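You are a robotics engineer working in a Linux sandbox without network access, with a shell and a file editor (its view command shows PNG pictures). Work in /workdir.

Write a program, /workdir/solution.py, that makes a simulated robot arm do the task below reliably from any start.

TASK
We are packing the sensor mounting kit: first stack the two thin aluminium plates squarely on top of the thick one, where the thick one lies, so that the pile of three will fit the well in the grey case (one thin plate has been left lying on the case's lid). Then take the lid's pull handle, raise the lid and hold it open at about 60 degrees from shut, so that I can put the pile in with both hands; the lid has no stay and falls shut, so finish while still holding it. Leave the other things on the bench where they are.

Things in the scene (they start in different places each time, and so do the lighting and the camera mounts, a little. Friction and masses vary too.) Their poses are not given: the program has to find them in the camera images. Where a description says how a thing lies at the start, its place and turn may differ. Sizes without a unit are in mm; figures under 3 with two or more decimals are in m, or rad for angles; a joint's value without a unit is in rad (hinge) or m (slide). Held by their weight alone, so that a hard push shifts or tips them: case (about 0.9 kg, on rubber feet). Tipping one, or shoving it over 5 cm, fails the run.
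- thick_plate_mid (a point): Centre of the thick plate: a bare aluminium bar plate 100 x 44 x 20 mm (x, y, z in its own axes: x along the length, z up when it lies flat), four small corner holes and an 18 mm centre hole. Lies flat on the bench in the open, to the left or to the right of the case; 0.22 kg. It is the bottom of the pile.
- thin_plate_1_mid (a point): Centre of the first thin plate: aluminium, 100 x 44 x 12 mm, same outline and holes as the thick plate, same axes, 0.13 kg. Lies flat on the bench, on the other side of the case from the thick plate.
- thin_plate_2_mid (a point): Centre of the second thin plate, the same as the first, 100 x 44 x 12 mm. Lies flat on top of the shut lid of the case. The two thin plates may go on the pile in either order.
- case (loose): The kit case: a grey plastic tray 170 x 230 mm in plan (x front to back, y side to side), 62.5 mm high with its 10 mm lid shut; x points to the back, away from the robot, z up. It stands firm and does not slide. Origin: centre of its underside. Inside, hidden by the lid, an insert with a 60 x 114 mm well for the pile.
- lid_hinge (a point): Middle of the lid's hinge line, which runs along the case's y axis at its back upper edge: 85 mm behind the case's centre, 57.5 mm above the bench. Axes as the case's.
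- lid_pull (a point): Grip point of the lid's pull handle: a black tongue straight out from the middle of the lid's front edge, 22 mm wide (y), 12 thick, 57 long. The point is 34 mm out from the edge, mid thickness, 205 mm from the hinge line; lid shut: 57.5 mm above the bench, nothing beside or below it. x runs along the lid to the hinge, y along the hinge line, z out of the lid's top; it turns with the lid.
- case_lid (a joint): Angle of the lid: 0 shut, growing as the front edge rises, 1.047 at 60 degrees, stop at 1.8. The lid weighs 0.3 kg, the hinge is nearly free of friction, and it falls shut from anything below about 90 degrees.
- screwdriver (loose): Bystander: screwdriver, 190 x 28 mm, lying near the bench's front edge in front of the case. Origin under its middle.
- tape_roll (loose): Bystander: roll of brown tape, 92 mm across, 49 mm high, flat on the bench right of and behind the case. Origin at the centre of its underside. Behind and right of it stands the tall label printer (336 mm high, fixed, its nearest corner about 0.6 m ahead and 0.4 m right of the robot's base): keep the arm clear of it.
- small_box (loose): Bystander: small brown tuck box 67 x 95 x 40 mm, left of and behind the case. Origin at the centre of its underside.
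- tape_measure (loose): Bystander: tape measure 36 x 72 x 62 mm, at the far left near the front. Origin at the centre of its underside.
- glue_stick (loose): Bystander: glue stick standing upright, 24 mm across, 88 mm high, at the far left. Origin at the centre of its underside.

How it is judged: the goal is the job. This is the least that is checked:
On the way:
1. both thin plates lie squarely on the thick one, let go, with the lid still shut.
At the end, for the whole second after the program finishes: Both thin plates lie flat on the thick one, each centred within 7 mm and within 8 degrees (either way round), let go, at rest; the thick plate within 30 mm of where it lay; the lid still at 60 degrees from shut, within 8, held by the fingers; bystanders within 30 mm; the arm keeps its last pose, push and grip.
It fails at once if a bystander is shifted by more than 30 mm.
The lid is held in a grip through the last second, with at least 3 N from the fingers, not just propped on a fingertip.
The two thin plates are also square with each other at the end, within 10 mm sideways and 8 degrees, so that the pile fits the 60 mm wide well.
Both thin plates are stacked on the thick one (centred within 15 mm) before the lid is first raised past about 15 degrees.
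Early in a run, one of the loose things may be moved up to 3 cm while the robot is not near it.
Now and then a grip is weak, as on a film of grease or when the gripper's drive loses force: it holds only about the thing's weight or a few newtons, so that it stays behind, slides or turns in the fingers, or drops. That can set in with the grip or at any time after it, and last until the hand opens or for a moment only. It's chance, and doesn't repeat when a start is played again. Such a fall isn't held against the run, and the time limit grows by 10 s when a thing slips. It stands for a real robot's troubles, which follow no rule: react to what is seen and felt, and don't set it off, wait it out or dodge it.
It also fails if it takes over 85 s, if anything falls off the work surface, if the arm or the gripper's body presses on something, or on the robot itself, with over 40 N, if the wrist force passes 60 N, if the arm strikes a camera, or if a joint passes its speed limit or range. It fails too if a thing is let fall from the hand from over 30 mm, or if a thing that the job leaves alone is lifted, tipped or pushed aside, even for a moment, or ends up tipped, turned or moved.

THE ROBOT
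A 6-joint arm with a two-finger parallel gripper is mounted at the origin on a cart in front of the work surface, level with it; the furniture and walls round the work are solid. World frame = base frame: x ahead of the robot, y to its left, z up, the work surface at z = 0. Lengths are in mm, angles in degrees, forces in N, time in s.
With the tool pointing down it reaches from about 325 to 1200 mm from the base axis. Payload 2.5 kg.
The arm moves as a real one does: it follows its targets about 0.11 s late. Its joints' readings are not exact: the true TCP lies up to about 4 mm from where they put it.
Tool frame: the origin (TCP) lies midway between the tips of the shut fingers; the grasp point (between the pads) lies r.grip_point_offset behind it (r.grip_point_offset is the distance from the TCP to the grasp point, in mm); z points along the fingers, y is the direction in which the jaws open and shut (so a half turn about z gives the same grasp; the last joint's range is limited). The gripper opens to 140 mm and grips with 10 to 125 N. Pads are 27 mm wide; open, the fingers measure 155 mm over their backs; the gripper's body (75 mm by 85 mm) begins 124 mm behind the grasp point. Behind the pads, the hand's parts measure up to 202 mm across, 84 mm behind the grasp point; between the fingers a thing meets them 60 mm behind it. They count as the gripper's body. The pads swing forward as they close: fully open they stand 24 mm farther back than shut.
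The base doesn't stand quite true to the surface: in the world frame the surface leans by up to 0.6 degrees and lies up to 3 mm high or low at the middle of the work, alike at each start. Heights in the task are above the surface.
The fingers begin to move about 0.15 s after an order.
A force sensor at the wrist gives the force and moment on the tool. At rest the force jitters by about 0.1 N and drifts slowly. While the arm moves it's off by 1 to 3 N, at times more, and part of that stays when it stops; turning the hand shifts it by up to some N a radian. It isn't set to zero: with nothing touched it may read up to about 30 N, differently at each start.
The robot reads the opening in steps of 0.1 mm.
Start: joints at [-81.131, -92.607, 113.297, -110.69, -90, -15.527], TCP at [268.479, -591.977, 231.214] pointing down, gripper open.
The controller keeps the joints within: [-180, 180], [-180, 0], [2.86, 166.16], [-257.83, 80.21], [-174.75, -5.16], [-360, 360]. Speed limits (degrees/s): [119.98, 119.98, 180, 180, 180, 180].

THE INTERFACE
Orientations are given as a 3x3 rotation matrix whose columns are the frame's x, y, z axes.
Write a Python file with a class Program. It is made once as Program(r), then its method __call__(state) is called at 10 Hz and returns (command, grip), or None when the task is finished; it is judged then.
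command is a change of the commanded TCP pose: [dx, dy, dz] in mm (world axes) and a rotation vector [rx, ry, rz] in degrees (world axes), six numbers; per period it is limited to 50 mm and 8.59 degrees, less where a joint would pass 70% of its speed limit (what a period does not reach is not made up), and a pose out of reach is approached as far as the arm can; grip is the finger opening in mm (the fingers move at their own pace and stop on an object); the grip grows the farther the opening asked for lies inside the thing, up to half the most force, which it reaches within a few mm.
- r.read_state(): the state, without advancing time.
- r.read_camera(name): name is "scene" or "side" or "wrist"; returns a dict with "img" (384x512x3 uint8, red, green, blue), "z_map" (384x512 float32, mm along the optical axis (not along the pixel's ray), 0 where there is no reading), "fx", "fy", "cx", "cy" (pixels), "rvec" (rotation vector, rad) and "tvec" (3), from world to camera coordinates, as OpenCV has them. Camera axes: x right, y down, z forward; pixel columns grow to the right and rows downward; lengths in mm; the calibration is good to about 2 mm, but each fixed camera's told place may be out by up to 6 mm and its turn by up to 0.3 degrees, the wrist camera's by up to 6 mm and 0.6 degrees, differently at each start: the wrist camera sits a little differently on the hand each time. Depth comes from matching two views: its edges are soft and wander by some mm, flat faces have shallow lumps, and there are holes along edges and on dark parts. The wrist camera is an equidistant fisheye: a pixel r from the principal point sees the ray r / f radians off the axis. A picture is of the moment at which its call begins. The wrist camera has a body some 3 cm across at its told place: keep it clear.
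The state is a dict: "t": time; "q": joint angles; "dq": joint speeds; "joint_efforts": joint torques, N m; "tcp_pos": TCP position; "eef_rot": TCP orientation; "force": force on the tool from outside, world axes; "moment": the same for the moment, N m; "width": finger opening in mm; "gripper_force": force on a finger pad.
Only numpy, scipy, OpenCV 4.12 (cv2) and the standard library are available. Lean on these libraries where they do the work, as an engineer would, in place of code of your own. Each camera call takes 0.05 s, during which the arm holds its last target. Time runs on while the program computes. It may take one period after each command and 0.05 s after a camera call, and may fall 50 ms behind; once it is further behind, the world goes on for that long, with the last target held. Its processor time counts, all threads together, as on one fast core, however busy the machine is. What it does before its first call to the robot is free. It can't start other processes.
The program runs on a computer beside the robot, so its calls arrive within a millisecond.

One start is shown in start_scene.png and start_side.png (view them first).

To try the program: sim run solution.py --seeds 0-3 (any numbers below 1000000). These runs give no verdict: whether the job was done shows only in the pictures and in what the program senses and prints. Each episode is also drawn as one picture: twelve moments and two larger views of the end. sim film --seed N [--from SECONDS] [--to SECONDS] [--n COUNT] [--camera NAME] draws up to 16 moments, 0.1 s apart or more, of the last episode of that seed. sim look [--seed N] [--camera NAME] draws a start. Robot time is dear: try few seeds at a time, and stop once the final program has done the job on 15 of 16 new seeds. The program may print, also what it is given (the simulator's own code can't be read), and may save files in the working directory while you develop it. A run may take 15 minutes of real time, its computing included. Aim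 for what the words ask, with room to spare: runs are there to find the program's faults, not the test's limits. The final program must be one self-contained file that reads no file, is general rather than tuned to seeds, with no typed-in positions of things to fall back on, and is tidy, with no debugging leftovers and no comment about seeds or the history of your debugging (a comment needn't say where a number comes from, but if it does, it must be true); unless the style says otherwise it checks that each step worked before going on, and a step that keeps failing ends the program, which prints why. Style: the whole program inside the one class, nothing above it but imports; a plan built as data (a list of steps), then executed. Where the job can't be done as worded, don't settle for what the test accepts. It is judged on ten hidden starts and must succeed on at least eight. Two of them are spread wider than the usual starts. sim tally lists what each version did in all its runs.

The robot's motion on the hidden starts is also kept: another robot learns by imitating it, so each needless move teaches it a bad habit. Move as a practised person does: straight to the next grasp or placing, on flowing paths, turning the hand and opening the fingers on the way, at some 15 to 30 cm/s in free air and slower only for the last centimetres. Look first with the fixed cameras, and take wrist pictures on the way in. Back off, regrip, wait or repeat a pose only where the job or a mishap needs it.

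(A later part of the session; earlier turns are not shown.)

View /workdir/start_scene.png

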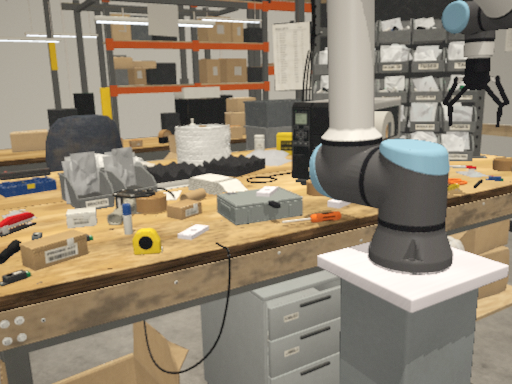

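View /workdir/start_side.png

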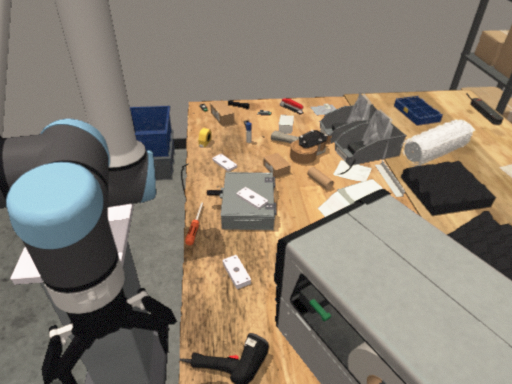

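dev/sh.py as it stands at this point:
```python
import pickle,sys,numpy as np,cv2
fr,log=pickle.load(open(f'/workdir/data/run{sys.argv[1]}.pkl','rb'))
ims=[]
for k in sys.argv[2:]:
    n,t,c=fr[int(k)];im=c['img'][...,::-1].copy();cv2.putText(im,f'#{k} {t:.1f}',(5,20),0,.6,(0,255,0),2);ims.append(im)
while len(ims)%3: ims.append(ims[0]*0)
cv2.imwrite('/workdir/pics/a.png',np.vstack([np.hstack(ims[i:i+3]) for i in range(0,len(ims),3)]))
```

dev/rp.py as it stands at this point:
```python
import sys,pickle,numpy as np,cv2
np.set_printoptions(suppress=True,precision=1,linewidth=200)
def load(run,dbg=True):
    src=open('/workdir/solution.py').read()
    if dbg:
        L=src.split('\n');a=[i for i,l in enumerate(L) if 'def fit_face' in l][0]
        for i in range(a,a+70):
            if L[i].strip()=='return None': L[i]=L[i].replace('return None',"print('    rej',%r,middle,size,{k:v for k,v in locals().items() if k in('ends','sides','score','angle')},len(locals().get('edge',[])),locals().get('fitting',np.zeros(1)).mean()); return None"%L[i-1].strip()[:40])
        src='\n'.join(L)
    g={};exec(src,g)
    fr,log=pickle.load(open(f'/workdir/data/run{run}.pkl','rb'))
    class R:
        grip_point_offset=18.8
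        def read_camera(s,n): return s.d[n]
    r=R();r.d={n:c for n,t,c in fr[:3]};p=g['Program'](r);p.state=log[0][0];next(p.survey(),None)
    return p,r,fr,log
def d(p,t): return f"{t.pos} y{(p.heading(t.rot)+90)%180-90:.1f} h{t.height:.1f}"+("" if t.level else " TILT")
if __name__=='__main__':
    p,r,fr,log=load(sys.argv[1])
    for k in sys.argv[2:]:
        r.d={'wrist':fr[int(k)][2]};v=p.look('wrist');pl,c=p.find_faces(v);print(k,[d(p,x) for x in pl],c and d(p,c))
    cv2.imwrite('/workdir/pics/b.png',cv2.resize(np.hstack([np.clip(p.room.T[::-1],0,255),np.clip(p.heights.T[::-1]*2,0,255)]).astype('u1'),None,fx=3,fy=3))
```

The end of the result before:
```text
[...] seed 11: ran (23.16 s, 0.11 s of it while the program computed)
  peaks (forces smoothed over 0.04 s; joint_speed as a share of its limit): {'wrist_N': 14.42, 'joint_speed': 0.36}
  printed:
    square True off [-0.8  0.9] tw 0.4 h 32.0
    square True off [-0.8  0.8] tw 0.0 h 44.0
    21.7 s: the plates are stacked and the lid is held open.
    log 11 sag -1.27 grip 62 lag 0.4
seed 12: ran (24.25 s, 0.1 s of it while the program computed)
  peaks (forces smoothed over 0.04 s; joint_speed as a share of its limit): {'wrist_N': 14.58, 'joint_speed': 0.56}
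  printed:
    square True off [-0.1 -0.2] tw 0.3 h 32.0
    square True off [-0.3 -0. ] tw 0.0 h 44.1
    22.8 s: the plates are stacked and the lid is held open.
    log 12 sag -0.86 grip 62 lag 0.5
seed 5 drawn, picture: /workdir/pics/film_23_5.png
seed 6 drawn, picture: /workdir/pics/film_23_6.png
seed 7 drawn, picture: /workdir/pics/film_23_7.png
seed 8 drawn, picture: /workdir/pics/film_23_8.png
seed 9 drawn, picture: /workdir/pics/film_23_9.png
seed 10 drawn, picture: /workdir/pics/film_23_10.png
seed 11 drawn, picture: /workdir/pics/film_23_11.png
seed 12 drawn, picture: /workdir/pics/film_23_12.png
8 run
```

```bash
cd /workdir; head -32 data/run6.txt; head -28 data/run7.txt; for i in 8 9 10 11 12 13; do grep -E "err|done" data/run$i.txt | cut -c1-230; done; python3 dev/sh.py 6 6 7 8 9 10 11; cp pics/a.png pics/b.png;  python3 dev/sh.py 7 6 7 8 9 10 11; python3 dev/rp.py 6 6 7 8 9 | grep -v "len(edge)";python3 dev/rp.py 7 6 7 8 9 | grep -v "len(edge)"
```

View /workdir/pics/a.png

```text
0.00 == survey the bench
0.00 err [6.1 2.1 1.5] case [557.5  67.5  69.2] y-20.0 h62.5 thick [395.4 232.2  29.9] y-36.8 h20.0 loose ['[ 493.7 -266.2   15.6] y15.7 h12.0', '[568.   52.4  81. ] y-81.8 h74.5']
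0.00    done pose [ 268.5 -592.   231.2  -65.6   -0.    -0. ] w 140.0 f 0
0.00 == pick up the first thin plate
1.54   #3 @[ 383. -385.   75.]: ['[ 493.9 -265.1   14.3] y14.3 h12.0'] case None
1.89   #4 @[ 438. -321.   69.]: ['[ 494.1 -265.    14.2] y15.0 h11.9'] case None
2.14   #5 @[ 476. -283.   58.]: ['[ 493.7 -264.4   14.2] y15.0 h12.0'] case None
3.19    done pose [ 493.7 -264.4    4.2   15.     0.     0. ] w 40.3 f 63
3.19 == stack the first thin plate
4.69   #6 @[439.  12. 105.]: ['[567.9  52.   78.5] y-82.1 h74.8', '[439.7  11.3 115.1] y-21.9 h111.0'] case [555.9  68.4  66.8] y-19.1 h62.9
4.69    held [ 0.4  0.2 -9.7] n [0. 0.]
5.04   #7 @[423.  94. 105.]: ['[567.6  52.7  78.3] y-82.7 h74.8', '[422.8  93.6 115. ] y-31.9 h110.4'] case [555.8  68.9  66.6] y-19.2 h62.9
5.04    held [ 0.3  0.5 -9.7] n [0. 0.]
5.29   #8 @[412. 149. 101.]: ['[412.2 148.5 110.4] y-35.8 h105.4'] case [555.2  69.5  66.3] y-19.2 h62.9
5.29    held [ 0.5  0.4 -9.7] n [0. 0.]
5.64   #9 @[398. 216.  78.]: ['[398.4 215.2  87.6] y-37.2 h82.0'] case None
5.64    held [ 0.5  0.4 -9.8] n [0. 0.]
5.79   #10 @[396. 225.  69.]: ['[396.2 225.   78.5] y-37.1 h72.8'] case None
5.79    held [ 0.3  0.3 -9.7] n [0. 0.]
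5.94   #11 @[396. 229.  63.]: ['[395.8 228.2  72.9] y-37.0 h67.2'] case None
5.94    held [ 0.5  0.3 -9.7] n [0. 0.]
5.94 == stack the first thin plate
7.19   #12 @[335. 277.  80.]: ['[397.9 243.1  25.6] y-38.3 h20.0', '[335.  276.7  89.8] y-36.8 h83.4'] case None
7.19    held [ 0.6  0.4 -9.8] n [0. 0.]
7.64   #13 @[373. 257.  73.]: ['[373.5 256.   82.3] y-37.9 h76.3'] case None
7.64    held [ 0.9  0.5 -9.8] n [0. 0.]
7.99   #14 @[397. 244.  47.]: ['[396.9 243.2  56.9] y-38.8 h51.1'] case None
7.99    held [ 0.7  0.3 -9.7] n [0. 0.]
8.54    done pose [397.4 243.5  29.3 -38.3   0.    0. ] w 52.9 f 0
8.54 == pick up the second thin plate
8.84   #15 @[398. 242.  52.]: ['[397.7 242.9  37.9] y-38.8 h32.0'] case None
8.84 square True off [-0.2 -0.2] tw 0.5 h 32.0
0.00 == survey the bench
0.00 err [ 1.2  2.3 -5.3] case [602.5 -27.5  69.7] y-4.0 h62.5 thick [540.2 266.8  25.4] y-53.0 h20.0 loose ['[ 557.  -221.4   17.5] y36.6 h12.0', '[611.6  16.8  81.9] y-28.7 h74.5']
0.00    done pose [ 268.5 -592.   231.2  -65.6   -0.     0. ] w 140.0 f 0
0.00 == pick up the first thin plate
1.85   #3 @[ 408. -302.   67.]: ['[ 552.8 -218.6   15.7] y36.6 h12.0'] case None
2.20   #4 @[ 476. -256.   62.]: ['[ 554.7 -217.9   15.1] y37.1 h11.9'] case None
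2.45   #5 @[ 525. -232.   54.]: ['[ 555.6 -217.5   14.9] y36.1 h11.9'] case None
3.50    done pose [ 555.6 -217.5    4.9 -143.9    0.     0. ] w 40.3 f 63
3.50 == stack the first thin plate
5.10   #6 @[547.  64. 113.]: ['[607.1  17.2  78.7] y-28.3 h74.7', '[546.9  63.1 122.4] y-78.8 h117.7'] case [595.2 -23.9  66.3] y-2.6 h62.8
5.10    held [ 0.5  0.1 -9.5] n [0. 0.]
5.35   #7 @[545. 120. 113.]: ['[607.   17.3  78.2] y-28.0 h74.7', '[545.3 119.8 122.7] y-65.2 h117.6'] case [595.3 -23.   65.8] y-2.6 h62.8
5.35    held [ 0.5 -0.1 -9.5] n [0. 0.]
5.60   #8 @[543. 176. 109.]: ['[606.5  18.2  77.6] y-27.7 h74.7', '[543.5 175.2 118.7] y-55.7 h113.3'] case [594.8 -21.9  65.2] y-2.9 h62.8
5.60    held [ 1.   0.1 -9.5] n [0. 0.]
6.05   #9 @[540. 258.  75.]: ['[539.9 257.7  84.3] y-52.8 h78.2'] case None
6.05    held [ 0.4  0.1 -9.4] n [0. 0.]
6.20   #10 @[540. 263.  67.]: ['[540.1 262.9  76. ] y-52.9 h69.8'] case None
6.20    held [ 0.8 -0.1 -9.4] n [0. 0.]
6.35   #11 @[540. 265.  62.]: ['[539.9 264.6  71.2] y-52.8 h65.0'] case None
6.35    held [ 0.4  0.1 -9.5] n [0. 0.]
6.35 == stack the first thin plate
7.60   #12 @[495. 327.  81.]: ['[533.8 277.7  25.9] y-52.7 h19.9', '[494.8 326.4  90. ] y-52.5 h83.1'] case None
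7.60    held [ 0.6  0.1 -9.5] n [0. 0.]
8.05   #13 @[521. 294.  72.]: ['[521.5 293.4  81.2] y-52.5 h74.8'] case None
8.05    held [ 0.8  0.1 -9.5] n [0. 0.]
8.30   #14 @[533. 279.  54.]: ['[532.6 279.1  63.3] y-52.3 h57.1'] case None
8.30    held [ 0.3  0.1 -9.5] n [0. 0.]
0.00 err [ 0.9 -0.9 -2. ] case [577.5  67.5  67.6] y-24.0 h62.5 thick [ 490.8 -296.3   23. ] y-49.7 h20.0 loose ['[577.5 115.1  79.9] y-28.3 h74.5', '[475.3 368.4  16.9] y19.5 h12.0']
0.00    done pose [ 268.5 -592.   231.2  -65.6   -0.     0. ] w 140.0 f 0
4.29    done pose [578.5 111.2  68.9 -27.5   0.    0. ] w 40.5 f 61
7.94    done pose [ 496.9 -295.4   25.6  128.6    0.     0. ] w 50.3 f 0
11.94    done pose [469.  364.3   8.6 198.    0.    0. ] w 40.3 f 63
15.79    done pose [ 496.9 -295.3   37.7  128.6    0.     0. ] w 50.3 f 0
19.59    done pose [470.2 113.4  41.5 -23.2  -5.9 -13.8] w 19.6 f 63
22.24    done pose [545.8  81.  226.7 -23.2  17.7  41.4] w 19.6 f 62
0.00 err [ 0.  -1.5 -1.7] case [582.5  57.5  61.9] y8.0 h62.5 thick [395.6 267.3  18.4] y-85.1 h20.0 loose ['[ 399.  -300.7   11.3] y58.0 h12.0', '[548.1  38.9  74.1] y83.0 h74.5']
0.00    done pose [ 268.5 -592.   231.2  -65.6   -0.    -0. ] w 140.0 f 0
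3.40    done pose [ 413.4 -293.3    4.    57.5    0.     0. ] w 40.5 f 62
6.95    done pose [395.1 276.1  29.5  95.8   0.    0. ] w 50.3 f 0
9.45    done pose [548.1  42.   68.6  82.6   0.    0. ] w 40.5 f 61
11.90    done pose [396.  276.2  41.6  96.2   0.    0. ] w 50.3 f 0
14.80    done pose [464.2  40.9  42.1   9.7   2.5 -14.8] w 19.5 f 63
17.45    done pose [545.1  54.7 227.4   9.7  -7.6  44.4] w 19.5 f 62
0.00 err [-1.6 -3.3  1.9] case [567.5  52.5  69.8] y20.0 h62.5 thick [ 422.3 -234.7   24.4] y44.4 h20.0 loose ['[589.8  44.7  81.5] y-28.7 h74.5', '[464.2 324.2  21.1] y43.4 h12.0']
0.00    done pose [ 268.5 -592.   231.2  -65.6    0.     0. ] w 140.0 f 0
4.07    done pose [590.5  38.5  69.  -28.1   0.    0. ] w 40.5 f 61
7.02    done pose [ 426.9 -232.9   26.9 -134.6    0.     0. ] w 50.3 f 0
10.62    done pose [ 476.2  305.7    8.4 -136.8    0.     0. ] w 40.3 f 63
14.07    done pose [ 427.1 -232.3   38.8 -134.6    0.     0. ] w 50.2 f 0
17.67    done pose [459.2  12.7  43.   20.9   5.3 -14. ] w 19.5 f 63
20.32    done pose [535.6  41.8 228.4  20.9 -16.   42. ] w 19.5 f 62
0.00 err [-3.   2.4  1.8] case [567.5  52.5  68.4] y-24.0 h62.5 thick [ 452.1 -333.    22.4] y44.2 h20.0 loose ['[537.2  75.9  80.7] y80.9 h74.5', '[581.2 343.9  18.6] y-54.0 h12.0']
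0.00    done pose [ 268.5 -592.   231.2  -65.6   -0.    -0. ] w 140.0 f 0
4.11    done pose [536.5  77.1  69.2 -99.4   0.    0. ] w 40.5 f 61
7.16    done pose [ 451.6 -326.5   26.1 -136.     0.     0. ] w 50.3 f 0
11.26    done pose [573.7 372.4   8.5 -55.1   0.    0. ] w 40.3 f 63
15.61    done pose [ 451.9 -324.4   37.8 -135.2    0.     0. ] w 51.3 f 0
19.01    done pose [461.8 102.6  42.1 -26.5  -6.7 -13.4] w 19.5 f 63
21.66    done pose [535.9  65.6 226.8 -26.5  20.1  40.3] w 19.5 f 62
0.00 err [ 3.5  0.1 -4.5] case [572.5 102.5  60.6] y4.0 h62.5 thick [ 471.2 -322.7   15.4] y-13.3 h20.0 loose ['[559.3 155.8  73. ] y-47.3 h74.5', '[525.8 358.9   9.3] y10.3 h12.0']
0.00    done pose [ 268.5 -592.   231.2  -65.6   -0.    -0. ] w 140.0 f 0
4.90    done pose [565.9 147.   69.5 132.1   0.    0. ] w 40.5 f 61
8.15    done pose [ 479.3 -323.9   25.9  166.3    0.     0. ] w 50.3 f 0
12.25    done pose [520.6 360.5   8.6 187.9   0.    0. ] w 40.3 f 63
16.20    done pose [ 479.9 -323.3   37.9  166.4    0.     0. ] w 50.2 f 0
20.10    done pose [456.1  98.   42.9   2.5   0.7 -15. ] w 19.5 f 62
22.75    done pose [538.1 101.5 228.2   2.5  -2.   45. ] w 19.5 f 62
0.00 err [ 1.9  2.8 -2. ] case [547.5  17.5  64.7] y12.0 h62.5 thick [454.  411.   25.8] y61.1 h20.0 loose ['[ 520.8 -231.8   12.2] y-49.5 h12.0', '[588.4  62.4  76.7] y-78.1 h74.5']
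0.00    done pose [ 268.5 -592.   231.2  -65.6    0.     0. ] w 140.0 f 0
3.38    done pose [ 542.7 -224.2    4.3  -49.7    0.     0. ] w 40.3 f 63
7.33    done pose [462.1 415.5  35.4  58.5   0.    0. ] w 49.4 f 0
10.32    done pose [594.2  54.8  68.6 100.3   0.    0. ] w 40.5 f 61
13.18    done pose [462.6 415.8  42.8  58.6   0.    0. ] w 50.3 f 0
16.27    done pose [441.3 -13.4  43.3  13.1   3.4 -14.6] w 19.5 f 62
18.93    done pose [521.9   5.4 227.9  13.1 -10.2  43.8] w 19.5 f 62
    rej if any(abs(vote[1] - angle) == 90 and vo [434.8 226.9  25.5] [98.4 42.4] {'angle': 140, 'score': np.float64(44.4)} 46 0.0
6 ['[567.9  52.   78.5] y-82.1 h74.8', '[439.7  11.3 115.1] y-21.9 h111.0'] [555.9  68.4  66.8] y-19.1 h62.9
7 ['[567.6  52.7  78.3] y-82.7 h74.8', '[422.8  93.6 115. ] y-31.9 h110.4'] [555.8  68.9  66.6] y-19.2 h62.9
    rej if any(abs(vote[1] - angle) == 90 and vo [557.7  81.9  78.3] [98.4 42.4] {'angle': 96, 'score': np.float64(90.8)} 89 0.0
8 ['[412.2 148.5 110.4] y-35.8 h105.4'] [555.2  69.5  66.3] y-19.2 h62.9
    rej if not self.face_shows(view, pos, rot, h [502.  123.8  67.1] [166.4 226.4] {'ends': np.int64(209), 'sides': np.int64(85), 'angle': -18, 'score': np.float64(241.20000000000002)} 468 0.6282051282051282
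9 ['[398.4 215.2  87.6] y-37.2 h82.0'] None
    rej if fitting.mean() < 0.5 or ends < 0.3 *  [824.   13.5  19. ] [98.4 42.4] {'ends': np.int64(52), 'sides': np.int64(4), 'angle': 108, 'score': np.float64(66.99999999999999)} 81 0.691358024691358
    rej if fitting.mean() < 0.5 or ends < 0.3 *  [559.5 244.8  26.7] [98.4 42.4] {'ends': np.int64(28), 'sides': np.int64(12), 'angle': 128, 'score': np.float64(41.2)} 40 1.0
6 ['[607.1  17.2  78.7] y-28.3 h74.7', '[546.9  63.1 122.4] y-78.8 h117.7'] [595.2 -23.9  66.3] y-2.6 h62.8
    rej if any(abs(vote[1] - angle) == 90 and vo [819.5  30.2  19.2] [98.4 42.4] {'angle': 110, 'score': np.float64(70.6)} 67 0.0
    rej if fitting.mean() < 0.5 or ends < 0.3 *  [530.1 277.2  27.2] [98.4 42.4] {'ends': np.int64(3), 'sides': np.int64(59), 'angle': 128, 'score': np.float64(55.4)} 64 0.96875
7 ['[607.   17.3  78.2] y-28.0 h74.7', '[545.3 119.8 122.7] y-65.2 h117.6'] [595.3 -23.   65.8] y-2.6 h62.8
    rej if fitting.mean() < 0.5 or ends < 0.3 *  [514.1 302.4  27.1] [98.4 42.4] {'ends': np.int64(35), 'sides': np.int64(23), 'angle': 132, 'score': np.float64(56.0)} 62 0.9354838709677419
    rej if any(abs(vote[1] - angle) == 90 and vo [721.8 496.5  46.7] [98.4 42.4] {'angle': 58, 'score': np.float64(38.8)} 52 0.0
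8 ['[606.5  18.2  77.6] y-27.7 h74.7', '[543.5 175.2 118.7] y-55.7 h113.3'] [594.8 -21.9  65.2] y-2.9 h62.8
    rej if any(abs(vote[1] - angle) == 90 and vo [542.   69.1  66.3] [98.4 42.4] {'angle': 178, 'score': np.float64(147.8)} 151 0.0
9 ['[539.9 257.7  84.3] y-52.8 h78.2'] None
```

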